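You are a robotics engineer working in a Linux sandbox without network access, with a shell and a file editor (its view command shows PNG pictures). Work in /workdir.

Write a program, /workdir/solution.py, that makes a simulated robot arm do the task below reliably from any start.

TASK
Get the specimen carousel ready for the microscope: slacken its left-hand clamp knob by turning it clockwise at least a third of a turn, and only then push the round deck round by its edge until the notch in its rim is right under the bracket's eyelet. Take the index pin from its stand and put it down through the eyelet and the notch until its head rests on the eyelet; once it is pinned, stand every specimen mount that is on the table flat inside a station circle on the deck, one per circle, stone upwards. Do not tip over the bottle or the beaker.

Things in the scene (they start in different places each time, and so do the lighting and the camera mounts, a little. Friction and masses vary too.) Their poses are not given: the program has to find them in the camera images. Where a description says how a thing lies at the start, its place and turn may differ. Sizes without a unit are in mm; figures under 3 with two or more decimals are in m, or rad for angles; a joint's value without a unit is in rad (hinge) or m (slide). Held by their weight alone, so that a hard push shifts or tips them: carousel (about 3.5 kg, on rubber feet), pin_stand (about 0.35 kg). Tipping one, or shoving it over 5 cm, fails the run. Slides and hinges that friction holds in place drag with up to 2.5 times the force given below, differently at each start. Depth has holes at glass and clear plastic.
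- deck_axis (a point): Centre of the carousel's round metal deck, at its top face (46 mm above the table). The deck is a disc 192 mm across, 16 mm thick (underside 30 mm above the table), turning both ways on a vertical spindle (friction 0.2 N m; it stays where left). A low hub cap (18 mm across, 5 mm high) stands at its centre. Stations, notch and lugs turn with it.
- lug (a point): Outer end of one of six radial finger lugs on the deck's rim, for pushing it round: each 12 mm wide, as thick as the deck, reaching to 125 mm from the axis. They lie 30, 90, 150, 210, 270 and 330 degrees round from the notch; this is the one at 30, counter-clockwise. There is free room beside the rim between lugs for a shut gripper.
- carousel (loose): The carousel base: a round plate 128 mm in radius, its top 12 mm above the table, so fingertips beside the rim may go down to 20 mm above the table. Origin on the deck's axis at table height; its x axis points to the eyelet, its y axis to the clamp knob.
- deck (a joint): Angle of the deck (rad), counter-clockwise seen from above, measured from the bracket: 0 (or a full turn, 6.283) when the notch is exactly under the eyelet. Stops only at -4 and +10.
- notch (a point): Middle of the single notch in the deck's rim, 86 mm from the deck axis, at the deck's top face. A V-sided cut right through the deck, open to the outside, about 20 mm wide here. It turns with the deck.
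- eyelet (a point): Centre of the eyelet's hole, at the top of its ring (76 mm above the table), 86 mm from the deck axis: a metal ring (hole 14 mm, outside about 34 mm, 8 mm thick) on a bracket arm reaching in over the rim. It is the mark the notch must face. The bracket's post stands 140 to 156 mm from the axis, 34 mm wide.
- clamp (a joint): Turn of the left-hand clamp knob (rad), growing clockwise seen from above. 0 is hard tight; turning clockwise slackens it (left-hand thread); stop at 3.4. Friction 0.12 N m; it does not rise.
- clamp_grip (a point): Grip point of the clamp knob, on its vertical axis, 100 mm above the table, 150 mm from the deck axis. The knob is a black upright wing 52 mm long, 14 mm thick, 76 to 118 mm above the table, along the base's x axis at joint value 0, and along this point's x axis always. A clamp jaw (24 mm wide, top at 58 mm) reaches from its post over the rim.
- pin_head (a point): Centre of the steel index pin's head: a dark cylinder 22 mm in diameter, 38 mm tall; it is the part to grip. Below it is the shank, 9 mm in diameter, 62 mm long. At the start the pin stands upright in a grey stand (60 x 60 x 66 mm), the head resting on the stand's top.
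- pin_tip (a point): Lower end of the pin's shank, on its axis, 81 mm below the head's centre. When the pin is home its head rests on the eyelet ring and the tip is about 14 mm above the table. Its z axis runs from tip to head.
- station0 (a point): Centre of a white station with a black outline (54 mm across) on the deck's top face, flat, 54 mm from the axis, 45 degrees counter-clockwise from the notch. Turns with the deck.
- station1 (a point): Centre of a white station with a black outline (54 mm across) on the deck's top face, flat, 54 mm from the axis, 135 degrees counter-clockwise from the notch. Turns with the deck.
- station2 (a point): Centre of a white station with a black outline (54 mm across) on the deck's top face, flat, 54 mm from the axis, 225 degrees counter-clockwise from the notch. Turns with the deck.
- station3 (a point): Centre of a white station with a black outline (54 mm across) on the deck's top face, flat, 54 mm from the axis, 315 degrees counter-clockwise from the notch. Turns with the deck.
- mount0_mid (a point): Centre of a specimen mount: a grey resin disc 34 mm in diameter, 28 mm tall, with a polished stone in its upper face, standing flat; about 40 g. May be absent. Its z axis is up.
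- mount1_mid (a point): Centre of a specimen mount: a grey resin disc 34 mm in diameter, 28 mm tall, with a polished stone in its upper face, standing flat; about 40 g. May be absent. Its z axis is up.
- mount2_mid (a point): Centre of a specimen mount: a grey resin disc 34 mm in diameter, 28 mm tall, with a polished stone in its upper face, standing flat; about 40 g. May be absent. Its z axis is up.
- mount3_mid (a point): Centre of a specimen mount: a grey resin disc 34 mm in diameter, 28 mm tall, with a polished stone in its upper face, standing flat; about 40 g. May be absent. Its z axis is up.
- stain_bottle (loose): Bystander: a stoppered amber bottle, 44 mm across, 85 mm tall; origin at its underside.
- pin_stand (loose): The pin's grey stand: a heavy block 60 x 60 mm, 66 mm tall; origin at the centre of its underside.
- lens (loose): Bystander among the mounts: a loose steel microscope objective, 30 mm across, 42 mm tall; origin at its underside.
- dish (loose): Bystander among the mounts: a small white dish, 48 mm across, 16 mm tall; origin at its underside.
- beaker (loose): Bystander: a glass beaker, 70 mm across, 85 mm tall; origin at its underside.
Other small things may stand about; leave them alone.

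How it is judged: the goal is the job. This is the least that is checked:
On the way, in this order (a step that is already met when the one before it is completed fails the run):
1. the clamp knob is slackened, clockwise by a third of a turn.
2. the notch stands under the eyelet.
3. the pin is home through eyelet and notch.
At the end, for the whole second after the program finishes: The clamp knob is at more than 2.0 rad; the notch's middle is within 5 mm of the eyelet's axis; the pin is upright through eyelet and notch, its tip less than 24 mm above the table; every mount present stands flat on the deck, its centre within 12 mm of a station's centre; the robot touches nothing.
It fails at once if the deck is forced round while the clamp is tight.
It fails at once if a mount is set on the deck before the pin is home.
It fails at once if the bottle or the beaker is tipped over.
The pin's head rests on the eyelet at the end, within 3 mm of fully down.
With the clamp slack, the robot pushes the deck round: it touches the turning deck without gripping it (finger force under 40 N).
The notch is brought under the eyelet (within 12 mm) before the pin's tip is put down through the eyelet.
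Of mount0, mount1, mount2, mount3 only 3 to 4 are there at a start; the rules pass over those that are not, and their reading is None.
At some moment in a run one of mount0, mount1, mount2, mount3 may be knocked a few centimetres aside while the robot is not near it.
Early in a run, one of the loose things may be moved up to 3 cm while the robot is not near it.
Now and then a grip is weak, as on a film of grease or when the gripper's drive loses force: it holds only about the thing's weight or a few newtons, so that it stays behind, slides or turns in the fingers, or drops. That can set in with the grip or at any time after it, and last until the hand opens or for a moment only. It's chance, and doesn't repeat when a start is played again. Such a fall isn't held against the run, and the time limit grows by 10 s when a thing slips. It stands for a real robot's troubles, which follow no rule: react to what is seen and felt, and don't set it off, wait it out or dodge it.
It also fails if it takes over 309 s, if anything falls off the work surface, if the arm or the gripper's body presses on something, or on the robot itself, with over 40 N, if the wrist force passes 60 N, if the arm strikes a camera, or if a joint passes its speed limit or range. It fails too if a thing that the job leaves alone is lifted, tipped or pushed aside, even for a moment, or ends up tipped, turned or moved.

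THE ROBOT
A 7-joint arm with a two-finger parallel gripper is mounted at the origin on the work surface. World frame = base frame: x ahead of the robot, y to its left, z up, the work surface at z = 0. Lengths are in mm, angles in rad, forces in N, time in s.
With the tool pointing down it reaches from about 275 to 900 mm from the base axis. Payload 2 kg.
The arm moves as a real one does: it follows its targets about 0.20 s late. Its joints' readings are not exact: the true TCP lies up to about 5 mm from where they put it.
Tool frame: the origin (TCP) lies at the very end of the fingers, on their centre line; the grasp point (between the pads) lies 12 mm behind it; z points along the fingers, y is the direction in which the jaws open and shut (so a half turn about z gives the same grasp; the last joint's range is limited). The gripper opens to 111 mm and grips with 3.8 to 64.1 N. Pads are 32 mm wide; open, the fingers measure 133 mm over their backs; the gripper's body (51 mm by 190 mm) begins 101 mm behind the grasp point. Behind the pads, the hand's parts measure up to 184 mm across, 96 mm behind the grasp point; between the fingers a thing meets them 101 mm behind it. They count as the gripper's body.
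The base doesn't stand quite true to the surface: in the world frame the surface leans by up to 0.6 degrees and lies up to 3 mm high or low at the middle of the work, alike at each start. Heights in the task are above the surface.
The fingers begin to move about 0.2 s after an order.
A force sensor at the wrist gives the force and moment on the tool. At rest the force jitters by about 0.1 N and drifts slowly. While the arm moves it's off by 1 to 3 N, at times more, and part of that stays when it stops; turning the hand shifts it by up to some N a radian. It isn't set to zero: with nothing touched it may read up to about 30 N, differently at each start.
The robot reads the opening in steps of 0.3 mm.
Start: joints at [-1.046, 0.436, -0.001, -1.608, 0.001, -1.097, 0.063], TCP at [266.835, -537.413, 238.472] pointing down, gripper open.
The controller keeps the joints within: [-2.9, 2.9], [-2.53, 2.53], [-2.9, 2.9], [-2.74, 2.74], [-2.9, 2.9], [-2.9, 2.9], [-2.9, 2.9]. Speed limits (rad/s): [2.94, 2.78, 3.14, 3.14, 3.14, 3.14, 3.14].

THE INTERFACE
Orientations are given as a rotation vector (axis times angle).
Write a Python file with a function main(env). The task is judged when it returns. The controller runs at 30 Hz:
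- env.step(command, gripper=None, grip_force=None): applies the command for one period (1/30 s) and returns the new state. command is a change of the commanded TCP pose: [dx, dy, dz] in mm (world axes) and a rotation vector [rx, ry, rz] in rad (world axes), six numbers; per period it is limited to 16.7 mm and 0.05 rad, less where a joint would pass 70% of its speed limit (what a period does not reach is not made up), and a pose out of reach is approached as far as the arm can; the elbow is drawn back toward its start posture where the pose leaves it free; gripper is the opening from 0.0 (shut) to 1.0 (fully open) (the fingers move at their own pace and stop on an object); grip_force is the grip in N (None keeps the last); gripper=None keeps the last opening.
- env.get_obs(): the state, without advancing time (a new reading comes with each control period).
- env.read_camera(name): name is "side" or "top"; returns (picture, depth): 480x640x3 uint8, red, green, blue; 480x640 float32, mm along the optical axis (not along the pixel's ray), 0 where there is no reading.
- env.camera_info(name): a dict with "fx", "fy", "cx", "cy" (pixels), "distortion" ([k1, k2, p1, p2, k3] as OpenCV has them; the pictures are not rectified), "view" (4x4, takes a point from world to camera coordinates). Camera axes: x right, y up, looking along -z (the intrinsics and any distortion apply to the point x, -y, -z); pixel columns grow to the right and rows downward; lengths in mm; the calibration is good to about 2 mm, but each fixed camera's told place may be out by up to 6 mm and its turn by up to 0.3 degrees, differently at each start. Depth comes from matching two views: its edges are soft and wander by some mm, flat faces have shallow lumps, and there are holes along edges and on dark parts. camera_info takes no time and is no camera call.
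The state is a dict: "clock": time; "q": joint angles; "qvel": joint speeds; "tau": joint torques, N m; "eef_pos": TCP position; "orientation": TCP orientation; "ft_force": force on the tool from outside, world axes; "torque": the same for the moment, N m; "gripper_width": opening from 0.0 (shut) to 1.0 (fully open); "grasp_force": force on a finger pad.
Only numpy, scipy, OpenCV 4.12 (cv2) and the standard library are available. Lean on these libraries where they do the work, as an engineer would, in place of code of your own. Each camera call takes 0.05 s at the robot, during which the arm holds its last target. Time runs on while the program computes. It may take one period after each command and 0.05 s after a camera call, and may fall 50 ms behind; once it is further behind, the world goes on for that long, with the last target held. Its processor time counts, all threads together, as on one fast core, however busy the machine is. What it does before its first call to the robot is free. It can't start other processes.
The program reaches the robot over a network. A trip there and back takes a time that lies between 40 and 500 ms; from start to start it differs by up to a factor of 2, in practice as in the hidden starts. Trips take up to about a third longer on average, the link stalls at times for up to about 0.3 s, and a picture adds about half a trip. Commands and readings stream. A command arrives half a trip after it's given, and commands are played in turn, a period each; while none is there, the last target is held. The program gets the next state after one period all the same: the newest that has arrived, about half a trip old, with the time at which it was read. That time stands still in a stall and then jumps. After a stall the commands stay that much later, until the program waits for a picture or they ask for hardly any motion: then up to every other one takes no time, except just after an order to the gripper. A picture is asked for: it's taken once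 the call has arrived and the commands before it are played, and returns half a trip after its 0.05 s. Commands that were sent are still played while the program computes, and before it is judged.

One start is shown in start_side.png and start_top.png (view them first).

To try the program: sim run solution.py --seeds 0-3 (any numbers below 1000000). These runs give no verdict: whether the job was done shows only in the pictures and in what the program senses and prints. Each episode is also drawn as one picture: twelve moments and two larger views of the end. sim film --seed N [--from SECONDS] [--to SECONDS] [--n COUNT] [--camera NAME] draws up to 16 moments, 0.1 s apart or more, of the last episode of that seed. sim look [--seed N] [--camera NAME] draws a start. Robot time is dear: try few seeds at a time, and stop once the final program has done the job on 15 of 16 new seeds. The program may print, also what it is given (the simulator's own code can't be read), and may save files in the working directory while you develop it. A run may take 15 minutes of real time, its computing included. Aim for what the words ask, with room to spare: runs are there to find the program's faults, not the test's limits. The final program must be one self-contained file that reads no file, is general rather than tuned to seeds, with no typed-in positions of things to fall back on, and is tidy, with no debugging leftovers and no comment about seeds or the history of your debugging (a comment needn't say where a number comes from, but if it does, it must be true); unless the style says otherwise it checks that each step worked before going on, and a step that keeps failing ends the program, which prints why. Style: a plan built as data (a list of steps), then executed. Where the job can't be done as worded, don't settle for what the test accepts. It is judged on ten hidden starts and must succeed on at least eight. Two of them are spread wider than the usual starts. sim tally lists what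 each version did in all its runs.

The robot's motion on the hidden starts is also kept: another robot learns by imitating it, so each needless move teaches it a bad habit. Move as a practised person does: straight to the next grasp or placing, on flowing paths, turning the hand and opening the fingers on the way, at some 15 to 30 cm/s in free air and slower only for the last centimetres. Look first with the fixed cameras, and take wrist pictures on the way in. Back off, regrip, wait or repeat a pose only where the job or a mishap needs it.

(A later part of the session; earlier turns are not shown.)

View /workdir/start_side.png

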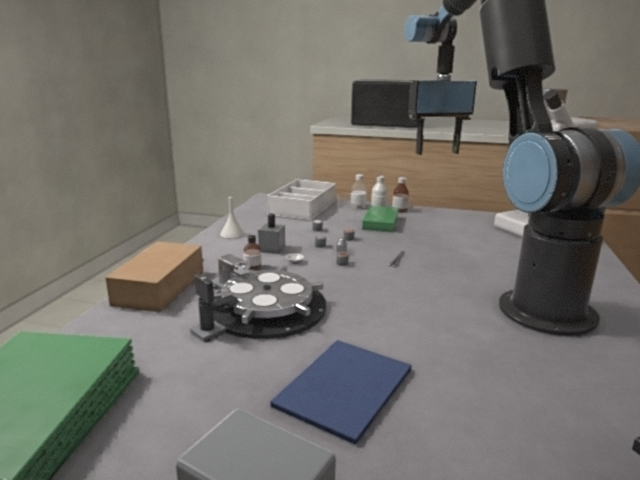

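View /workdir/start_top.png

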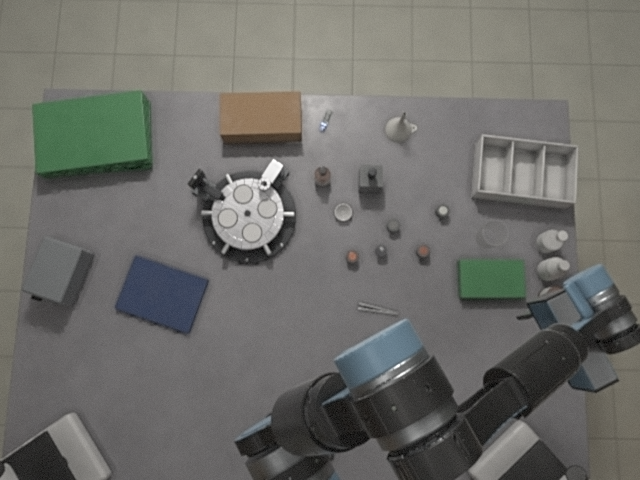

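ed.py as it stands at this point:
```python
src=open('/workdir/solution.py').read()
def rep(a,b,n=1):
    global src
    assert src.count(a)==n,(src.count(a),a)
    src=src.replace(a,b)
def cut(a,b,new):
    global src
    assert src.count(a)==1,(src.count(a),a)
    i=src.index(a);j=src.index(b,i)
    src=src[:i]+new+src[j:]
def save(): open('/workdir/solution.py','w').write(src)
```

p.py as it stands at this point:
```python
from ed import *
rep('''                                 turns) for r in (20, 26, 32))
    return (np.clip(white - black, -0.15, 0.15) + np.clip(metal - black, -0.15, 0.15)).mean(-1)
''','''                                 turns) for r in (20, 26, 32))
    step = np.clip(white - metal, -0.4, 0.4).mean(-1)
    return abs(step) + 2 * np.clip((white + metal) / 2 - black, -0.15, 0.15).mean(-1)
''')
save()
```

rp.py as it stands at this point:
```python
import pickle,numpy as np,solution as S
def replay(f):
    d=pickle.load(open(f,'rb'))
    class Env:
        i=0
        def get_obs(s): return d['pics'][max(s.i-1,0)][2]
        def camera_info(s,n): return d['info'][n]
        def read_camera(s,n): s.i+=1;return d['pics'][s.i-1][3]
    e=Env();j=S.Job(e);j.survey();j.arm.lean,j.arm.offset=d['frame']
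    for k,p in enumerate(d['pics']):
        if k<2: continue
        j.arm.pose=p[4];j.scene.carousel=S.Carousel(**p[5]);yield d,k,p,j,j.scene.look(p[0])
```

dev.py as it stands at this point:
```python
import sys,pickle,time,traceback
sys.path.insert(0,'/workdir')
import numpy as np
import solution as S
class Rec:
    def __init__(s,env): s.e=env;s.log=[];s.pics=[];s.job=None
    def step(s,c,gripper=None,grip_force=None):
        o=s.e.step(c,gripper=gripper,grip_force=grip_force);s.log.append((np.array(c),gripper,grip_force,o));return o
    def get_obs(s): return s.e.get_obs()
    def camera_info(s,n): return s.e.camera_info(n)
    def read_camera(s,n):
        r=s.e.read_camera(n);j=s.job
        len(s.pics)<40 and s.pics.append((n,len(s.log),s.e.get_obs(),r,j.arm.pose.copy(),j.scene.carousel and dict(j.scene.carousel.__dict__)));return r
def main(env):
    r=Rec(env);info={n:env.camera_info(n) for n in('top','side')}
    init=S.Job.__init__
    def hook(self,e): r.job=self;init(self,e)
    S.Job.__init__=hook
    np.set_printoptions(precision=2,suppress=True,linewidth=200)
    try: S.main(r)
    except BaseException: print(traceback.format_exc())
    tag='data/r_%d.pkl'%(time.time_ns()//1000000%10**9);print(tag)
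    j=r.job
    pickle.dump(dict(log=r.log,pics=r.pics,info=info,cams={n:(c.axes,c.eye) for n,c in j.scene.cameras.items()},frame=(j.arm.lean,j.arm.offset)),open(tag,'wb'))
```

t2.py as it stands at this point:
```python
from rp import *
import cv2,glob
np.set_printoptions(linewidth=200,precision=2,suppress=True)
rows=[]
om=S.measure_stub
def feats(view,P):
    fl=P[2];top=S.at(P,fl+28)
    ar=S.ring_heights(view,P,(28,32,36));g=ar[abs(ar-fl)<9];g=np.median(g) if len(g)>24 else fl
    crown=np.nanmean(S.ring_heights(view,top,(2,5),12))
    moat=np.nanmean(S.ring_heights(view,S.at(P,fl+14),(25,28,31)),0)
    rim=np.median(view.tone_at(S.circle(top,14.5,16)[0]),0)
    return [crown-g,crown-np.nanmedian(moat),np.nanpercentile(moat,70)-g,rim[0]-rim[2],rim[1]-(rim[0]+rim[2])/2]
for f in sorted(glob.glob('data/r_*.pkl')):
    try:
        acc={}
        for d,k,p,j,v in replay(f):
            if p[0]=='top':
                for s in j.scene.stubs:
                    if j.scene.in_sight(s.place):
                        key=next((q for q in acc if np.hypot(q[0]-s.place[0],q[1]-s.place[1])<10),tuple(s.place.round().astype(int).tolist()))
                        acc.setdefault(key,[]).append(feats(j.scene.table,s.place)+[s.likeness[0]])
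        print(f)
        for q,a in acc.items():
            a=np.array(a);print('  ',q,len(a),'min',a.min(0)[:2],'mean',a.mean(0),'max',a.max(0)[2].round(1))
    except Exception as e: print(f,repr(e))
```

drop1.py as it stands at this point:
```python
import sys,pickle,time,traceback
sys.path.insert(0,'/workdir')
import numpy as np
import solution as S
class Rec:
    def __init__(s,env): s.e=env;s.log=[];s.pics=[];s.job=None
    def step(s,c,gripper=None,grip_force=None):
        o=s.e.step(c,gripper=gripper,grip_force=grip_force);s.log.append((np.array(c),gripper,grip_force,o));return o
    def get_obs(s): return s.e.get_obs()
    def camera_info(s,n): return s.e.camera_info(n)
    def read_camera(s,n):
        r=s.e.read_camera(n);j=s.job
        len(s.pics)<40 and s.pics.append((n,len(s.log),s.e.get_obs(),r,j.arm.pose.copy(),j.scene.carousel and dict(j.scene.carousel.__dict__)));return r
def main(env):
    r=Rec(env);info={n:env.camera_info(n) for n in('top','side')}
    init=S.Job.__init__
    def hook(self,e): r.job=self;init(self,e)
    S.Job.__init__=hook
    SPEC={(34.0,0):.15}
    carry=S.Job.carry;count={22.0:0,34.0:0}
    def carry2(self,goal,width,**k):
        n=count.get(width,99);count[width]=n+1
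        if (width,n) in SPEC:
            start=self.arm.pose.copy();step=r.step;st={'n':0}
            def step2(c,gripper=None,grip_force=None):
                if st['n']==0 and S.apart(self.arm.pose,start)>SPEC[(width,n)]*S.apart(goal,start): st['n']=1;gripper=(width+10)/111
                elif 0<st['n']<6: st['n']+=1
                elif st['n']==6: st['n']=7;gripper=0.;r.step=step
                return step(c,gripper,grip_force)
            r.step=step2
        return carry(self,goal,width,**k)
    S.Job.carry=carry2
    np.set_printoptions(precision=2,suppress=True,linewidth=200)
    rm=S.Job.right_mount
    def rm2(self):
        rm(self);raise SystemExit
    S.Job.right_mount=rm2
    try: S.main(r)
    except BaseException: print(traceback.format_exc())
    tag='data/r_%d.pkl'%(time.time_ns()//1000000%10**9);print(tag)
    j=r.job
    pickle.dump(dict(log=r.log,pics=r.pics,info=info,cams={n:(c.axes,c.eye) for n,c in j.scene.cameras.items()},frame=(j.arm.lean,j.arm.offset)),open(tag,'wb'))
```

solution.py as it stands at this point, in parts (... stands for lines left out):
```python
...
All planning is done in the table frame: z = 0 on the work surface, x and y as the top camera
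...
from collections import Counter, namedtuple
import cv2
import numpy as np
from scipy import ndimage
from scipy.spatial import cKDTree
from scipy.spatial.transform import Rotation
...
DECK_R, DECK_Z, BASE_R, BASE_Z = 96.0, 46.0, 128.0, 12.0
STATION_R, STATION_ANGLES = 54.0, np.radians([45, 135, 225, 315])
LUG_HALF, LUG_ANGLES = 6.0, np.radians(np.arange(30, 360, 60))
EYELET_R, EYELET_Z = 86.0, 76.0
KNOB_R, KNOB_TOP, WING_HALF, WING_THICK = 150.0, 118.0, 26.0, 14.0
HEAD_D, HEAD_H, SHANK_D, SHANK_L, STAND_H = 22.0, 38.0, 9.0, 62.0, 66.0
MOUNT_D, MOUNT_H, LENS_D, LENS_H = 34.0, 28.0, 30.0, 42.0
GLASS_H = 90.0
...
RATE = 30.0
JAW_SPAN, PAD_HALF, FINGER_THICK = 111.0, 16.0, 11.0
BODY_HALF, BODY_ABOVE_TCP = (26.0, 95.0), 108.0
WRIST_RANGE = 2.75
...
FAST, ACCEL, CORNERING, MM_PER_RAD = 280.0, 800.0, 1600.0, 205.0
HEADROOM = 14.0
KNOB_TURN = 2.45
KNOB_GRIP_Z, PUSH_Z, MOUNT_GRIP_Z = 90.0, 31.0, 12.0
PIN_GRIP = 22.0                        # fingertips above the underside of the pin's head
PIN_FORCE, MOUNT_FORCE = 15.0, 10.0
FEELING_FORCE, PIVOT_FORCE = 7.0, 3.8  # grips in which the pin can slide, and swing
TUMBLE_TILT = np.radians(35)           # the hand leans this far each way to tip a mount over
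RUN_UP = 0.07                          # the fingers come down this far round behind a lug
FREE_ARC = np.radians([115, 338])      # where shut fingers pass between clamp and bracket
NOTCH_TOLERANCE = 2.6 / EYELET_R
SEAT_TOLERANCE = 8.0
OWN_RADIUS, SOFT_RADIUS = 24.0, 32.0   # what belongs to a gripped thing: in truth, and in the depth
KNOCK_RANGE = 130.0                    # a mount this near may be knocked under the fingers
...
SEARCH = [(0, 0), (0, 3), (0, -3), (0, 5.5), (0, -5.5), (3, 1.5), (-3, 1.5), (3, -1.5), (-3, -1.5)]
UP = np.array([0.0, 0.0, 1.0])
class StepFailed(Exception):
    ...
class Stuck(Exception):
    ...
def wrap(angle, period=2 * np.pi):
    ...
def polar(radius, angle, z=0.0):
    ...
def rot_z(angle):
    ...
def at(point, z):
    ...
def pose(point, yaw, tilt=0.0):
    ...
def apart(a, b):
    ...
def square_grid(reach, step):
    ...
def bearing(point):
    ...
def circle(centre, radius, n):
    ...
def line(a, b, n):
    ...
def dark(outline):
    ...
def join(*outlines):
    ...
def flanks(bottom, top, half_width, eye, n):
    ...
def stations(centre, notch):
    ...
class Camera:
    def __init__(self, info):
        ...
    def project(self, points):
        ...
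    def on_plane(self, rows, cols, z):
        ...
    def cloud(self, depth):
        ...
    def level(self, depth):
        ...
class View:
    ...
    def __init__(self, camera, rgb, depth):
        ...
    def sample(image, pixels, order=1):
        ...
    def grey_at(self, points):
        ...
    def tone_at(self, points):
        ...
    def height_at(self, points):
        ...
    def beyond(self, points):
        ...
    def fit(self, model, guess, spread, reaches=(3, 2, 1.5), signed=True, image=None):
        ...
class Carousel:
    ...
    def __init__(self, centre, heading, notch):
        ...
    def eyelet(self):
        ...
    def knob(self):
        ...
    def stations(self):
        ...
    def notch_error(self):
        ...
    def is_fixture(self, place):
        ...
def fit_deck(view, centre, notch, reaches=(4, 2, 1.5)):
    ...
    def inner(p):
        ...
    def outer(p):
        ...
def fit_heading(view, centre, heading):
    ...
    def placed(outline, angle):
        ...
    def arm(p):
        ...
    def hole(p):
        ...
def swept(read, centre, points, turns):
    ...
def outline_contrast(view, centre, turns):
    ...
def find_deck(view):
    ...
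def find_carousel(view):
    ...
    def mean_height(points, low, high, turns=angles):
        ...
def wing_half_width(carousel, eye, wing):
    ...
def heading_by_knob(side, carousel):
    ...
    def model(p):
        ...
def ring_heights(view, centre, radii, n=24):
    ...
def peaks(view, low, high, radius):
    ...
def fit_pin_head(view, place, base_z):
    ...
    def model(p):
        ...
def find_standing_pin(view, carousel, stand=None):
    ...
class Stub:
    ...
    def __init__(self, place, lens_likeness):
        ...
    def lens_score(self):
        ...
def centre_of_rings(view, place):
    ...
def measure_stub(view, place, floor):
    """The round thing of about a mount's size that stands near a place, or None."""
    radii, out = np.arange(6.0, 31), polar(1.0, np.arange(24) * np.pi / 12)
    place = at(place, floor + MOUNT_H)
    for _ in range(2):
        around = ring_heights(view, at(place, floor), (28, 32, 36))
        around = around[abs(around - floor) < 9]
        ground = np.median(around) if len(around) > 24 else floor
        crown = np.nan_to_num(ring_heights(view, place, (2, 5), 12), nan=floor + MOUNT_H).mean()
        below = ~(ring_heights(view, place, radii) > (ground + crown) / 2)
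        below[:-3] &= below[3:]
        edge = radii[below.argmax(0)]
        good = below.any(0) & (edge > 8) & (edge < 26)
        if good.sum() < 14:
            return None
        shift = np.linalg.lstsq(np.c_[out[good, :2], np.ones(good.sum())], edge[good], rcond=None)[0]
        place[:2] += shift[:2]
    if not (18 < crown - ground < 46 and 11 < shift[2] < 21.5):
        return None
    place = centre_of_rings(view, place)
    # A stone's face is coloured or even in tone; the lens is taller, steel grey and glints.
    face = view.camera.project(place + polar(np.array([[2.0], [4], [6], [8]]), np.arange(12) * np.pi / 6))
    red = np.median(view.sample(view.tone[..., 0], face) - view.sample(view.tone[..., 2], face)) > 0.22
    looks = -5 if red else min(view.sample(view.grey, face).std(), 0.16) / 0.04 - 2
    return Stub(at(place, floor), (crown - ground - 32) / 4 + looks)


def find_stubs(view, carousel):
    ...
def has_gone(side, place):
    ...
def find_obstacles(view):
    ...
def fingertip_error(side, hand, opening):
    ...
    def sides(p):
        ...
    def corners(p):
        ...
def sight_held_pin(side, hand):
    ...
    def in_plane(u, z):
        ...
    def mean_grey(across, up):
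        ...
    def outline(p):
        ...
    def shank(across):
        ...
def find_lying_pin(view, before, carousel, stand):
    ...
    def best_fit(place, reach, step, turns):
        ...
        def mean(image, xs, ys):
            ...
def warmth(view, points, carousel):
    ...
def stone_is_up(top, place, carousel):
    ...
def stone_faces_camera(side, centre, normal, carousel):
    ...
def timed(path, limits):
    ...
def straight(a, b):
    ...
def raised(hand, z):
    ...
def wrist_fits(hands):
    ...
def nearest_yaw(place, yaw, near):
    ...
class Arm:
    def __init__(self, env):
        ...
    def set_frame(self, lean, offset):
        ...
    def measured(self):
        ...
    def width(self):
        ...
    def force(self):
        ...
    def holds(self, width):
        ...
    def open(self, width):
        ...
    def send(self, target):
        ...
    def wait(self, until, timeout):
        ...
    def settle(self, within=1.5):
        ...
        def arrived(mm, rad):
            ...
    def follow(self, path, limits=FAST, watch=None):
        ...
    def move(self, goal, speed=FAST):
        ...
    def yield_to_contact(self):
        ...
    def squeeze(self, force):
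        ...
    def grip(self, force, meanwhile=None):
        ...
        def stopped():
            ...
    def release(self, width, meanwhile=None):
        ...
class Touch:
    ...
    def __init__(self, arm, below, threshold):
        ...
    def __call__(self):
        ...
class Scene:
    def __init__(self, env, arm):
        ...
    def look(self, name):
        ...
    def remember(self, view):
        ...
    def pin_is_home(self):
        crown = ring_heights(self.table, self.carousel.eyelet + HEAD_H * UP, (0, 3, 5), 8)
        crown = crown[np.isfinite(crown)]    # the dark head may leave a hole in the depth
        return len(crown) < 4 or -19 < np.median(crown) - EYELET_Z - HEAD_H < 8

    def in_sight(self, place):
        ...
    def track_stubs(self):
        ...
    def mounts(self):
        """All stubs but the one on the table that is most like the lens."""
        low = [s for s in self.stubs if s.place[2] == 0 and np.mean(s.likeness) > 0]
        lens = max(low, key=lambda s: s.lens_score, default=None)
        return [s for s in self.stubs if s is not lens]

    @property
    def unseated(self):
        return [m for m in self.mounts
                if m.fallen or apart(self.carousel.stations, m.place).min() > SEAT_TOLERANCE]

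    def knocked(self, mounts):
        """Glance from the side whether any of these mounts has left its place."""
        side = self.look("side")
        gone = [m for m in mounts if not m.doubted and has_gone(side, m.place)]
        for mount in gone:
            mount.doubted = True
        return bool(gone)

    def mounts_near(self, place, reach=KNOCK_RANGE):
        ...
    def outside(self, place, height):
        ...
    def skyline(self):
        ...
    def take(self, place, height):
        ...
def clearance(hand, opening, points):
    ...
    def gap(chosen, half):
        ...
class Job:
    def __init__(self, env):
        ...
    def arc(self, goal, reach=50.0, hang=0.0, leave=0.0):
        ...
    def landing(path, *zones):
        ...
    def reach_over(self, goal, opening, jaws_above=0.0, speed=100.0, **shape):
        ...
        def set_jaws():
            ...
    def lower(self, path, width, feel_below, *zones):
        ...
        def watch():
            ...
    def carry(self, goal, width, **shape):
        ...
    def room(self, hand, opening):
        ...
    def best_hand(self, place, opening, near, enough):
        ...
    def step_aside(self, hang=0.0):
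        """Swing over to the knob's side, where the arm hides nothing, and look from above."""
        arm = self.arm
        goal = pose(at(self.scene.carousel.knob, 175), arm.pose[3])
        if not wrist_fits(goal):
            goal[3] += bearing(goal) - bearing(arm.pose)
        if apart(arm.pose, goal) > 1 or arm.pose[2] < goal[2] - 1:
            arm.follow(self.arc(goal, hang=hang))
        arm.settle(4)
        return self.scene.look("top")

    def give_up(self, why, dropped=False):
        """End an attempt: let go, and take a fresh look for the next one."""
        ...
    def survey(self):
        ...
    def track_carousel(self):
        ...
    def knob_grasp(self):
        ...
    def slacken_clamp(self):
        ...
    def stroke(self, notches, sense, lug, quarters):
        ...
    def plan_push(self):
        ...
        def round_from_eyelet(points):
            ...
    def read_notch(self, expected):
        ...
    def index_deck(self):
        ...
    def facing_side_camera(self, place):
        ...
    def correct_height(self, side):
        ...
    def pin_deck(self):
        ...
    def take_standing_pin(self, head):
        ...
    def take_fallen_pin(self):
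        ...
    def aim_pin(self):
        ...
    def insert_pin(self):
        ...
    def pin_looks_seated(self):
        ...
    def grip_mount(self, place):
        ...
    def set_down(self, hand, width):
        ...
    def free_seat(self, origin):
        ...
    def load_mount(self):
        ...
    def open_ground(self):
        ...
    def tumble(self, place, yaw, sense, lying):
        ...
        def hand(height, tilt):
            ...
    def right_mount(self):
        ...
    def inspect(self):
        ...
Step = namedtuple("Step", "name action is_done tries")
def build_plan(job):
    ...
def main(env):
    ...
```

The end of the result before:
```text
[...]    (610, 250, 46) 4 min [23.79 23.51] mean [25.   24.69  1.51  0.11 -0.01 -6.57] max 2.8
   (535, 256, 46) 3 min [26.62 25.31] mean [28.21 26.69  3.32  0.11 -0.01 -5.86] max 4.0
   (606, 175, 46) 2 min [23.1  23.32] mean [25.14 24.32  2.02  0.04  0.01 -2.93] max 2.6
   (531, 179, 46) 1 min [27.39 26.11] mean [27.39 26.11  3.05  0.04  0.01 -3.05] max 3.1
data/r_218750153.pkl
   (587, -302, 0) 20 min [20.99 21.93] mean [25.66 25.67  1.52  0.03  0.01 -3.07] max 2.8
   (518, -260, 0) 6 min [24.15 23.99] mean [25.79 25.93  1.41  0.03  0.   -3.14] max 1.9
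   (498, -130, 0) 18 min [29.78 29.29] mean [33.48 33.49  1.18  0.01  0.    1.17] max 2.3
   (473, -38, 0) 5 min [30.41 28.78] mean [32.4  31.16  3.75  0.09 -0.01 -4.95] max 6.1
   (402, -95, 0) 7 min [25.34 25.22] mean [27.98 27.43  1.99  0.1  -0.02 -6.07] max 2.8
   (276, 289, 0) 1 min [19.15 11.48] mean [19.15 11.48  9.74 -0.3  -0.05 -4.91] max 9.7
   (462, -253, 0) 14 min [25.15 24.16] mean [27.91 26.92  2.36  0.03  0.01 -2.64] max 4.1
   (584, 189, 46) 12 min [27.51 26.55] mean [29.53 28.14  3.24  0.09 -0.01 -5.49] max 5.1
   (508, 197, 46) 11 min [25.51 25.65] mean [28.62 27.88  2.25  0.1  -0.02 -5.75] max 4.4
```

```bash
cd /workdir && cat > p.py <<'E'
from ed import *
rep('''    if not (18 < crown - ground < 46 and 11 < shift[2] < 21.5):
        return None
    place = centre_of_rings(view, place)
''','''    moat = np.nan_to_num(ring_heights(view, at(place, floor + MOUNT_H / 2), (25, 28, 31)), nan=floor).mean(0)
    if not (crown - np.percentile(moat, 40) > 17 and 18 < crown - ground < 46 and 11 < shift[2] < 21.5):
        return None
    place = centre_of_rings(view, place)
    red, green, blue = np.median(view.tone_at(circle(place, 14.5, 16)[0]), axis=0)
    if blue - red > 0.15 or green - (red + blue) / 2 > 0.12:    # resin and steel are grey
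        return None
''')
rep('''    red = np.median(view.sample(view.tone[..., 0], face) - view.sample(view.tone[..., 2], face)) > 0.22
    looks = -5 if red else''','''    reddish = np.median(view.sample(view.tone[..., 0], face) - view.sample(view.tone[..., 2], face)) > 0.22
    looks = -5 if reddish else''')
rep("np.mean(s.likeness) > 0]","np.mean(s.likeness) > -0.5]")
rep('''    def knocked(self, mounts):''','''    def forget_glimpses(self):
        """Drop what was seen on the table only once and cannot be seen now."""
        self.stubs = [s for s in self.stubs if len(s.likeness) > 1 or s.place[2] > 0 or self.in_sight(s.place)]

    def knocked(self, mounts):''')
rep('''        arm.settle(4)
        return self.scene.look("top")
''','''        arm.settle(4)
        view = self.scene.look("top")
        self.scene.forget_glimpses()
        return view
''')
save()
E
python p.py
cat > t2.py <<'E'
from rp import *
import cv2,glob
np.set_printoptions(linewidth=200,precision=0,suppress=True)
for f in sorted(glob.glob('data/r_*.pkl')):
    try:
        o=[]
        for d,k,p,j,v in replay(f):
            s=j.scene
            if p[0]=='top' and s.in_sight(s.carousel.eyelet+10*S.UP):
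                c=S.ring_heights(s.table,s.carousel.eyelet+38*S.UP,(0,3,5),8);c=c[np.isfinite(c)]
                o.append('%.0fs:%d/%.0f/%.0f'%(p[2]['clock'],len(c),np.median(c)-114 if len(c) else 0,np.percentile(c,80)-114 if len(c) else 0))
        print(f[5:],*o)
    except Exception as e: print(f,repr(e))
E
python t2.py 2>/dev/null
```

```text
r_216364680.pkl 6s:24/-41/-40 10s:24/-44/-43 15s:24/-46/-44 30s:24/-3/-2 33s:24/-3/-3 39s:24/-4/-3 45s:24/-5/-1 50s:24/-2/-1
r_216369253.pkl 6s:24/-40/-37 10s:24/-49/-45 28s:24/-6/-3 35s:24/-11/-6 47s:24/-9/-9 50s:24/-7/-6 52s:24/-7/-4
r_216371465.pkl 6s:24/-41/-39 10s:24/-42/-39 15s:24/-45/-41 29s:23/-7/-1 35s:24/-12/-7 38s:24/-6/-3 41s:24/-16/-9 49s:24/-7/0 54s:24/-8/-5
r_216596100.pkl 6s:24/-54/-48 10s:24/-50/-45 28s:24/-4/-2 32s:24/-13/-6 36s:22/-8/-6 40s:24/-6/-4 44s:24/-6/-3 52s:24/-10/-8 56s:24/-2/-1 58s:24/-15/-7 64s:24/-4/-2 68s:24/-7/-7 74s:24/-6/-6
r_216936705.pkl 6s:23/-44/-43 9s:23/-49/-46 13s:24/-50/-47 28s:24/-19/-14 32s:24/-16/-15 35s:24/-19/-17 39s:24/-24/-19 43s:24/-19/-16 47s:23/-16/-16 54s:24/-24/-19 61s:24/-17/-15
r_216978740.pkl 5s:23/-49/-45 9s:24/-48/-44 15s:11/-56/-47 22s:23/-47/-41 23s:24/-47/-46 23s:24/-43/-41 24s:24/-43/-42 24s:24/-51/-47
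r_217012486.pkl 5s:24/-40/-39 9s:24/-44/-42 23s:24/-45/-41 34s:24/-40/-39 35s:24/-40/-39 46s:24/-39/-38 47s:24/-43/-41
r_217650214.pkl 5s:24/-41/-39 9s:24/-42/-42 23s:24/-44/-38 23s:24/-51/-46 41s:24/-7/-6 46s:23/-5/-4 50s:24/-3/-2 58s:24/-4/-1 65s:24/-5/-3
r_217729378.pkl 6s:23/-44/-43 10s:24/-43/-43 13s:23/-44/-44 26s:23/-5/-3 30s:24/-2/-0 31s:24/-2/0 31s:23/-6/-2
r_218288431.pkl 6s:23/-44/-43 10s:23/-46/-43 13s:24/-45/-44 25s:24/1/1 28s:24/-5/-5 32s:24/-1/-1 35s:24/-2/-2 51s:24/-5/-5
data/r_218509366.pkl TypeError('solution.Carousel() argument after ** must be a mapping, not NoneType')
r_218594583.pkl 5s:24/-41/-40 9s:24/-41/-40 27s:24/-1/-0 31s:23/-1/1 34s:24/-5/-4 43s:24/-4/-2 47s:24/-1/-1 49s:24/-2/-1
data/r_218606949.pkl TypeError('solution.Carousel() argument after ** must be a mapping, not NoneType')
r_218618961.pkl 5s:24/-43/-39 9s:24/-41/-40 13s:22/-46/-42 25s:24/2/3 28s:24/-3/1 39s:24/2/2 47s:24/-8/-4 53s:22/-12/-8
r_218636035.pkl 5s:24/-44/-43 9s:24/-45/-44 26s:24/-6/-4 37s:24/-6/-3 48s:24/-4/-3 60s:24/-12/-7
r_218645192.pkl 5s:23/-52/-47 9s:24/-52/-50 13s:22/-58/-53 21s:14/-61/-54 33s:24/-9/-3 39s:24/-13/-10 53s:24/-3/-2 60s:23/-7/-4 66s:24/-2/-1
r_218730179.pkl 5s:24/-43/-43 9s:23/-46/-45 27s:24/-2/-1 35s:24/-5/-4 39s:24/-4/-2 43s:24/-5/-4 52s:24/-6/-5 57s:24/-6/-5 59s:24/-1/-1
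r_218750153.pkl 5s:23/-51/-48 9s:23/-46/-45 14s:24/-47/-45 22s:24/-52/-42 34s:24/-9/-9 41s:24/-3/-2 46s:24/-4/-3 46s:24/-11/-9 47s:22/-4/3 48s:24/-6/-6 49s:24/-12/-7 49s:20/-24/-13 50s:24/-8/-7 52s:24/-14/-6 53s:24/-8/-4 55s:24/-2/1 57s:19/-11/-7
```

```bash
cd /workdir && cat > p.py <<'E'
from ed import *
rep("-19 < np.median(crown) - EYELET_Z - HEAD_H < 8","-22 < np.percentile(crown, 80) - EYELET_Z - HEAD_H < 11")
save()
E
python p.py; cat mkdrop.py; for s in 12 15 17; do sim run dev.py --seeds $s > o$s.txt 2>&1 & done; wait; cat o12.txt o15.txt o17.txt | cut -c1-220
```

```text
import sys
# test harness: opens the jaws for a moment during chosen carries
name,spec=sys.argv[1],sys.argv[2]
d=open('dev.py').read()
d=d.replace("    np.set_print","""    SPEC=%s
    carry=S.Job.carry;count={22.0:0,34.0:0}
    def carry2(self,goal,width,**k):
        n=count.get(width,99);count[width]=n+1
        if (width,n) in SPEC:
            start=self.arm.pose.copy();step=r.step;st={'n':0}
            def step2(c,gripper=None,grip_force=None):
                if st['n']==0 and S.apart(self.arm.pose,start)>SPEC[(width,n)]*S.apart(goal,start): st['n']=1;gripper=(width+10)/111
                elif 0<st['n']<6: st['n']+=1
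                elif st['n']==6: st['n']=7;gripper=0.;r.step=step
                return step(c,gripper,grip_force)
            r.step=step2
        return carry(self,goal,width,**k)
    S.Job.carry=carry2
    np.set_print"""%spec)
open(name,'w').write(d)
seed 12: ran (54.76 s, 0.57 s of it while the program computed)
  peaks (forces smoothed over 0.04 s; joint_speed as a share of its limit): {'wrist_N': 26.04, 'joint_speed': 0.48}
  printed:
      0.5 s  survey the table: done
      calib [-0.56 -3.78] 0.03 2.424161176967242
      8.9 s  slacken the clamp: done
      push -142.82410603755673 (-1, np.float64(2.6179938779914944), np.int64(-2))
      notch top 0.38 0.9910714285714286 [-0.02 -0.08  0.  ]
     14.5 s  push the notch under the eyelet: done
      finger 0.7 half 13.7 higher -1.2 q 1.00 1.00
      head u 3.7 z -17.1 score 1.60 tilt 0.0 best -2.5 ev 0.220 0.220
      lower True 6.3 7.0
      pin stop (0, 0) [ 0.4 -0.4  0.3  0.   0. ]
     23.7 s  pin the deck: done
      stubs [(580, -190, 0, -3.5), (568, -342, 0, -5.5), (487, -378, 0, 4.0), (477, -131, 0, -2.8), (434, -53, 0, -5.9)]
      lower True 5.2 10.0
     29.5 s  load a mount: done
      stubs [(580, -190, 0, -3.3), (568, -342, 0, -5.5), (487, -378, 0, 3.7), (477, -131, 0, -2.7), (589, 121, 46, -5.0)]
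      lower True 4.7 10.0
     36.3 s  load a mount: done
      stubs [(580, -190, 0, -3.3), (569, -342, 0, -5.5), (487, -378, 0, 3.6), (589, 121, 46, -5.8), (522, 157, 46, -5.0)]
      lower False 0.8 10.0
     43.6 s  load a mount: done
      stubs [(568, -342, 0, -5.5), (487, -378, 0, 3.6), (589, 121, 46, -5.8), (522, 157, 46, -5.0), (486, 89, 46, -5.0)]
      lower True 3.5 10.0
     51.2 s  load a mount: done
      seats [np.float64(0.4), np.float64(0.9), np.float64(1.5), np.float64(0.8)]
     53.2 s  withdraw and inspect: done
    The carousel is ready, with 4 mounts.
    data/r_219167740.pkl
seed 12 drawn, picture: /workdir/pics/film_37_12.png
1 run
seed 15: ran (62.57 s, 0.9 s of it while the program computed)
  peaks (forces smoothed over 0.04 s; joint_speed as a share of its limit): {'wrist_N': 29.96, 'joint_speed': 0.5}
  printed:
      0.4 s  survey the table: done
      calib [ 3.97 -2.55] 0.1 2.403323669065533
      9.4 s  slacken the clamp: done
      push 162.33634959390753 (1, np.float64(5.759586531581287), np.int64(-6))
      notch top -0.1 0.35714285714285715 [-0.06  0.03  0.  ]
      notch side 0.06 0.8392857142857143 [0.12 0.25 0.  ]
     15.3 s  push the notch under the eyelet: done
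      finger 0.6 half 13.8 higher -2.4 q 0.96 1.00
      head u -1.7 z -17.0 score 1.60 tilt 0.0 best 4.0 ev 0.138 0.114
      lower True 6.4 7.0
      pin stop (0, 0) [ 0.1 -0.1  0.4  0.   0. ]
     23.3 s  pin the deck: done
      stubs [(567, -306, 0, -3.3), (511, -232, 0, -5.4), (492, -43, 0, -6.8), (438, -7, 0, -1.7), (343, -335, 0, 2.3)]
      lower True 5.7 10.0
     29.4 s  load a mount: done
      stubs [(567, -307, 0, -3.1), (512, -233, 0, -5.5), (492, -43, 0, -6.8), (344, -336, 0, 2.4), (570, 218, 46, -5.0)]
      lower True 4.9 10.0
     35.8 s  load a mount: done
      stubs [(631, -343, 0, -2.6), (511, -233, 0, -5.5), (344, -336, 0, 2.5), (569, 219, 46, -4.1), (494, 225, 46, -5.0)]
     43.4 s  load a mount: it slipped out of the fingers
      stubs [(631, -342, 0, -2.4), (510, -227, 0, -6.2), (344, -336, 0, 2.4), (569, 219, 46, -3.5), (493, 225, 46, -5.8)]
      lower True 4.1 10.0
     51.0 s  load a mount: done
      stubs [(632, -343, 0, -2.3), (344, -337, 0, 2.5), (569, 218, 46, -3.3), (493, 226, 46, -6.0), (487, 149, 46, -5.0)]
      lower True 3.2 10.0
     59.0 s  load a mount: done
      seats [np.float64(1.4), np.float64(4.9), np.float64(0.8), np.float64(1.6)]
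     61.1 s  withdraw and inspect: done
    The carousel is ready, with 4 mounts.
    data/r_219194194.pkl
seed 15 drawn, picture: /workdir/pics/film_38_15.png
1 run
seed 17: ran (60.58 s, 0.86 s of it while the program computed)
  peaks (forces smoothed over 0.04 s; joint_speed as a share of its limit): {'wrist_N': 28.19, 'joint_speed': 0.44}
  printed:
      0.4 s  survey the table: done
      calib [ 5.67 -2.59] 0.06 2.4209632795313083
      9.1 s  slacken the clamp: done
      push -110.12288705722511 (-1, np.float64(3.6651914291880923), np.int64(-3))
      notch top 0.34 0.375 [-0.04 -0.21  0.  ]
      notch side 0.2 0.8392857142857143 [-0.06 -0.07  0.  ]
     14.3 s  push the notch under the eyelet: done
      finger 0.9 half 14.5 higher -2.7 q 1.00 1.00
      head u 2.2 z -16.5 score 1.53 tilt 0.0 best 0.0 ev 0.208 0.208
      lower True 6.3 7.0
      pin stop (0, 0) [ 0.5 -0.4  0.3  0.   0. ]
     23.2 s  pin the deck: done
      stubs [(587, -302, 0, -2.9), (519, -260, 0, -2.9), (498, -130, 0, 1.3), (473, -38, 0, -5.3), (403, -95, 0, -6.1)]
      lower True 5.8 10.0
     29.0 s  load a mount: done
      stubs [(587, -302, 0, -2.9), (518, -259, 0, -3.0), (498, -131, 0, 1.3), (403, -95, 0, -6.0), (585, 189, 46, -5.0)]
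      lower True 5.4 10.0
     36.0 s  load a mount: done
      stubs [(587, -303, 0, -2.9), (518, -259, 0, -3.0), (499, -131, 0, 1.3), (584, 189, 46, -5.4), (509, 197, 46, -5.0)]
     42.0 s  load a mount: a mount has moved
      stubs [(587, -302, 0, -3.0), (499, -131, 0, 1.2), (461, -252, 0, -2.6), (584, 188, 46, -5.5), (508, 197, 46, -5.3)]
      lower True 5.2 10.0
     49.8 s  load a mount: done
      stubs [(587, -302, 0, -2.9), (498, -130, 0, 1.2), (584, 189, 46, -5.5), (508, 197, 46, -5.5), (576, 113, 46, -5.0)]
      lower True 3.5 10.0
     57.3 s  load a mount: done
      seats [np.float64(1.3), np.float64(3.9), np.float64(0.8), np.float64(3.1)]
     59.1 s  withdraw and inspect: done
    The carousel is ready, with 4 mounts.
    data/r_219170978.pkl
seed 17 drawn, picture: /workdir/pics/film_36_17.png
1 run
```

```bash
cd /workdir && python - <<'E'
d=open('dev.py').read()
d=d.replace("    np.set_print","""    aim=S.Job.aim_pin
    def aim2(self):
        h=aim(self);h[:3]+=S.rot_z(h[3])@np.array([0,-5.0,0]);return h
    S.Job.aim_pin=aim2
    grip=S.Arm.grip;n=[0]
    def grip2(self,force,meanwhile=None):
        n[0]+=1
        return grip(self,3.8 if n[0]==1 else force,meanwhile)
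    S.Arm.grip=grip2
    np.set_print""")
open('exp3.py','w').write(d)
E
python mkdrop.py drop1.py '{(34.0,0):.15}'
(sim run exp3.py --seeds 18 > o1.txt 2>&1 &  sim run drop1.py --seeds 19-20 > o2.txt 2>&1 & wait); cat o1.txt o2.txt | cut -c1-220
```

```text
seed 18: stopped at 123.59 s: the program stopped with an error, or used up its computing time (123.59 s, 1.08 s of it while the program computed)
  peaks (forces smoothed over 0.04 s; joint_speed as a share of its limit): {'wrist_N': 21.58, 'joint_speed': 0.42}
  printed:
    Traceback (most recent call last):
      File "/workdir/exp3.py", line 33, in main
        pickle.dump(dict(log=r.log,pics=r.pics,info=info,cams={n:(c.axes,c.eye) for n,c in j.scene.cameras.items()},frame=(j.arm.lean,j.arm.offset)),open(tag,'wb'))
        ~~~~~~~~~~~^^^^^^^^^^^^^^^^^^^^^^^^^^^^^^^^^^^^^^^^^^^^^^^^^^^^^^^^^^^^^^^^^^^^^^^^^^^^^^^^^^^^^^^^^^^^^^^^^^^^^^^^^^^^^^^^^^^^^^^^^^^^^^^^^^^^^^^^^^^^^^^^^
    OSError: [Errno 27] File too large
      0.5 s  survey the table: done
      9.2 s  slacken the clamp: the knob has turned only 1.87 rad
      calib [ 1.46 -1.5 ] 0.04 2.4259728102517135
     12.6 s  slacken the clamp: done
      push 64.74548220935093 (1, np.float64(3.6651914291880923), np.int64(-5))
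      notch top -0.42 0.6339285714285714 [-0.02  0.12  0.  ]
     16.6 s  push the notch under the eyelet: done
      finger 0.7 half 14.3 higher -3.3 q 1.00 1.00
      head u -2.0 z -15.8 score 1.57 tilt 0.0 best 0.0 ev 0.185 0.185
      lower True 67.3 7.0
      pin stop (0, 0) [ 1.7  0.1 61.3  0.   0. ]
      head u -2.9 z -13.0 score 1.34 tilt 0.0 best -3.0 ev 0.186 0.185
      lower True 63.3 7.0
      pin stop (0, 3) [ 0.9  0.3 57.3  0.   0. ]
      head u -2.7 z -8.9 score 1.15 tilt 0.0 best 1.0 ev 0.194 0.194
      lower True 66.2 7.0
      pin stop (0, -3) [ 0.5  0.2 62.3  0.   0. ]
      head u -2.5 z -12.0 score 1.03 tilt 0.0 best -3.5 ev 0.200 0.189
      lower True 63.5 7.0
      pin stop (0, 5.5) [ 1.   0.6 57.5  0.   0. ]
      head u -26.5 z -34.0 score 0.53 tilt 35.0 best 35.0 ev 0.039 0.000
      head u 12.5 z -7.0 score 1.30 tilt -52.0 best -52.0 ev 0.018 0.000
      lower True 54.7 7.0
      pin stop (0, -5.5) [ 1.1 -0.2 69.9 -0.   0. ]
      head u -6.8 z -6.3 score 0.70 tilt 15.5 best 15.5 ev 0.168 0.003
      head u 3.2 z -8.8 score 0.57 tilt -17.0 best -17.0 ev 0.175 0.018
      lower True 46.1 7.0
      pin stop (3, 1.5) [ 3.1  1.1 48.7  0.   0. ]
      head u -6.3 z -8.6 score 1.16 tilt 23.0 best 23.0 ev 0.093 0.007
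      head u 5.2 z -10.0 score 0.62 tilt -27.0 best -27.0 ev 0.099 0.004
      lower True 28.5 7.0
      pin stop (-3, 1.5) [ 2.3  0.5 33.1 -0.   0. ]
      head u -2.8 z -9.7 score 0.82 tilt 50.0 best 50.0 ev 0.034 0.012
      head u 7.6 z -10.9 score 1.19 tilt -50.5 best -50.5 ev 0.048 0.002
      lower True 9.1 7.0
      pin stop (3, -1.5) [ 1.1  0.3 19.3  0.   0. ]
      head u -3.9 z -10.1 score 1.02 tilt 0.0 best -41.5 ev 0.017 0.005
      lower False 0.9 7.0
      pin stop (-3, -1.5) [0.3 0.2 2.1 0.  0. ]
      head u -4.9 z -18.9 score 0.48 tilt 0.0 best -52.0 ev 0.090 0.076
     62.8 s  pin the deck: the pin was neither felt nor seen to seat
      lying pin [np.float32(1.76)] 1.839121 [558.61 220.31  57.  ] 3.735004599267865
     63.1 s  pin the deck: the fingers cannot get at the fallen pin
      lying pin [np.float32(1.8)] 1.8950822 [557.91 219.91  57.  ] 3.735004599267865
     63.5 s  pin the deck: the fingers cannot get at the fallen pin
      lying pin [np.float32(1.87)] 1.909423 [555.86 219.32  57.  ] 3.7000980142279785
     63.9 s  pin the deck: the fingers cannot get at the fallen pin
      lying pin [np.float32(1.73)] 1.8093103 [557.58 220.    57.  ] 3.7524578917878086
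      head u -25.9 z -25.1 score 1.16 tilt -30.5 best -30.5 ev 0.190 0.027
      head u -12.7 z -38.1 score 1.31 tilt 0.0 best -2.0 ev 0.195 0.192
      lower True 68.2 7.0
      pin stop (0, 0) [ 1.8  0.6 62.2  0.   0. ]
      head u -14.2 z -36.5 score 1.22 tilt -6.5 best -6.5 ev 0.178 0.081
      head u -11.0 z -37.4 score 1.49 tilt 0.0 best -0.5 ev 0.189 0.189
      lower True 6.7 7.0
      pin stop (0, 3) [ 1.5  0.4  0.7 -0.   0. ]
     80.1 s  pin the deck: done
      stubs [(595, -337, 0, -6.4), (567, -16, 0, -3.1), (535, -233, 0, -3.0), (501, -68, 0, -6.1), (483, -303, 0, 2.9)]
      lower True 4.1 10.0
     86.9 s  load a mount: done
      stubs [(595, -337, 0, -6.4), (535, -233, 0, -2.9), (501, -67, 0, -6.0), (485, -304, 0, 2.9), (508, 297, 46, -5.0)]
      lower False 0.8 8.9
     94.5 s  load a mount: done
      stubs [(595, -337, 0, -6.4), (535, -233, 0, -2.9), (483, -303, 0, 2.9), (507, 295, 46, -3.9), (584, 298, 46, -5.0)]
    103.1 s  load a mount: it slipped out of the fingers
      stubs [(595, -337, 0, -6.4), (532, -225, 0, -3.4), (483, -303, 0, 2.8), (583, 298, 46, -6.1), (508, 295, 46, -3.0)]
      lower True 3.3 10.0
    111.8 s  load a mount: done
      stubs [(595, -337, 0, -6.4), (483, -303, 0, 2.8), (582, 296, 46, -6.2), (507, 295, 46, -3.0), (585, 222, 46, -5.0)]
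      lower True 1.9 10.0
    121.6 s  load a mount: done
      seats [np.float64(2.2), np.float64(2.0), np.float64(1.5), np.float64(0.2)]
    123.5 s  withdraw and inspect: done
    The carousel is ready, with 4 mounts.
    data/r_219422044.pkl
seed 18 drawn, picture: /workdir/pics/film_39_18.png
1 run
seed 19: ran (61.9 s, 0.75 s of it while the program computed)
  peaks (forces smoothed over 0.04 s; joint_speed as a share of its limit): {'wrist_N': 24.41, 'joint_speed': 0.52}
  printed:
      0.6 s  survey the table: done
      calib [-1.52 -4.83] 0.05 2.426283825332611
      9.5 s  slacken the clamp: done
      push -133.48313080817206 (-1, np.float64(2.6179938779914944), np.int64(-3))
      notch top 0.34 0.7053571428571429 [ 0.22 -0.    0.  ]
     15.1 s  push the notch under the eyelet: done
      finger 1.4 half 14.4 higher -4.3 q 1.00 1.00
      head u -2.6 z -16.0 score 1.60 tilt 0.0 best -1.5 ev 0.220 0.220
      lower True 6.3 7.0
      pin stop (0, 0) [ 0.4 -0.2  0.3  0.   0. ]
     24.5 s  pin the deck: done
      stubs [(541, -272, 0, -2.6), (467, -76, 0, -2.2), (456, -393, 0, -6.2), (428, -358, 0, 3.3)]
     31.8 s  load a mount: it slipped out of the fingers
      stubs [(542, -272, 0, -2.6), (465, -74, 0, -1.9), (456, -393, 0, -6.2), (429, -358, 0, 3.2)]
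      lower True 5.3 10.0
     39.3 s  load a mount: done
      stubs [(541, -272, 0, -2.8), (456, -393, 0, -6.1), (428, -358, 0, 3.2), (641, 259, 46, -5.0)]
      lower False 0.8 10.0
     48.4 s  load a mount: done
      stubs [(456, -393, 0, -6.3), (428, -358, 0, 3.2), (641, 260, 46, -3.8), (565, 264, 46, -5.0)]
      lower True 3.9 10.0
     58.2 s  load a mount: done
      seats [np.float64(1.0), np.float64(1.4), np.float64(4.2)]
     60.4 s  withdraw and inspect: done
    The carousel is ready, with 3 mounts.
    data/r_219324095.pkl
seed 20: stopped at 77.95 s: the program stopped with an error, or used up its computing time (77.95 s, 0.73 s of it while the program computed)
  peaks (forces smoothed over 0.04 s; joint_speed as a share of its limit): {'wrist_N': 26.67, 'joint_speed': 0.49}
  printed:
    Traceback (most recent call last):
      File "/workdir/drop1.py", line 38, in main
        pickle.dump(dict(log=r.log,pics=r.pics,info=info,cams={n:(c.axes,c.eye) for n,c in j.scene.cameras.items()},frame=(j.arm.lean,j.arm.offset)),open(tag,'wb'))
        ~~~~~~~~~~~^^^^^^^^^^^^^^^^^^^^^^^^^^^^^^^^^^^^^^^^^^^^^^^^^^^^^^^^^^^^^^^^^^^^^^^^^^^^^^^^^^^^^^^^^^^^^^^^^^^^^^^^^^^^^^^^^^^^^^^^^^^^^^^^^^^^^^^^^^^^^^^^^
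    OSError: [Errno 27] File too large
      0.5 s  survey the table: done
      calib [1.02 6.39] 0.08 2.4068128616235356
      9.3 s  slacken the clamp: done
      push -157.69508386584158 (-1, np.float64(2.6179938779914944), np.int64(-3))
      notch top 0.66 0.7142857142857143 [-0.1   0.09  0.  ]
     14.7 s  push the notch under the eyelet: done
      finger 1.7 half 14.0 higher -0.6 q 0.92 0.88
      head u 1.6 z -20.0 score 1.51 tilt 0.0 best 1.5 ev 0.210 0.210
      lower True 67.4 7.3
      pin stop (0, 0) [ 1.1  0.1 61.4  0.   0. ]
      head u 0.7 z -16.4 score 1.60 tilt 0.0 best -2.5 ev 0.218 0.157
      lower True 69.0 7.1
      pin stop (0, 3) [ 1.2 -0.  63.  -0.   0. ]
      head u 0.1 z -13.4 score 1.60 tilt 0.0 best -5.0 ev 0.220 0.165
      lower True 67.5 7.0
      pin stop (0, -3) [ 1.1 -0.5 61.5 -0.   0. ]
      head u -0.5 z -12.0 score 1.60 tilt -8.5 best -8.5 ev 0.220 0.102
      head u 0.4 z -11.9 score 1.58 tilt 0.0 best 0.0 ev 0.220 0.220
      lower True 66.8 7.0
      pin stop (0, 5.5) [ 1.1 -0.1 62.3 -0.   0. ]
      head u -0.1 z -10.4 score 1.59 tilt 0.0 best 1.0 ev 0.217 0.217
      lower True 65.1 7.0
      pin stop (0, -5.5) [ 1.3 -0.3 62.1 -0.   0. ]
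      head u -2.5 z -9.5 score 1.50 tilt 0.0 best -3.0 ev 0.199 0.183
      lower True 2.6 7.0
      pin stop (3, 1.5) [-0.4 -0.5  0.5 -0.   0. ]
     35.5 s  pin the deck: done
      stubs [(572, -342, 0, 1.5), (489, -256, 0, -6.0), (352, -367, 0, -2.5), (296, -303, 0, -5.7)]
     43.6 s  load a mount: it slipped out of the fingers
      stubs [(571, -342, 0, 1.5), (505, -141, 0, -6.6), (352, -367, 0, -2.4), (296, -302, 0, -5.7)]
     51.1 s  load a mount: it slipped out of the fingers
      stubs [(572, -342, 0, 1.7), (502, -138, 0, -6.4), (352, -367, 0, -2.5), (296, -303, 0, -5.8)]
      lower True 5.7 10.0
     58.4 s  load a mount: done
      stubs [(571, -341, 0, 1.7), (352, -367, 0, -2.6), (296, -302, 0, -5.7), (474, 218, 46, -5.0)]
      lower True 7.3 10.0
     66.8 s  load a mount: done
      stubs [(572, -342, 0, 1.7), (352, -367, 0, -2.6), (472, 217, 46, -5.8), (550, 215, 46, -5.0)]
      lower True 6.1 10.0
     75.8 s  load a mount: done
      seats [np.float64(4.3), np.float64(1.5), np.float64(2.4)]
     77.9 s  withdraw and inspect: done
    The carousel is ready, with 3 mounts.
    data/r_219343893.pkl
seed 19 drawn, picture: /workdir/pics/film_41_19.png
seed 20 drawn, picture: /workdir/pics/film_41_20.png
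2 run
```

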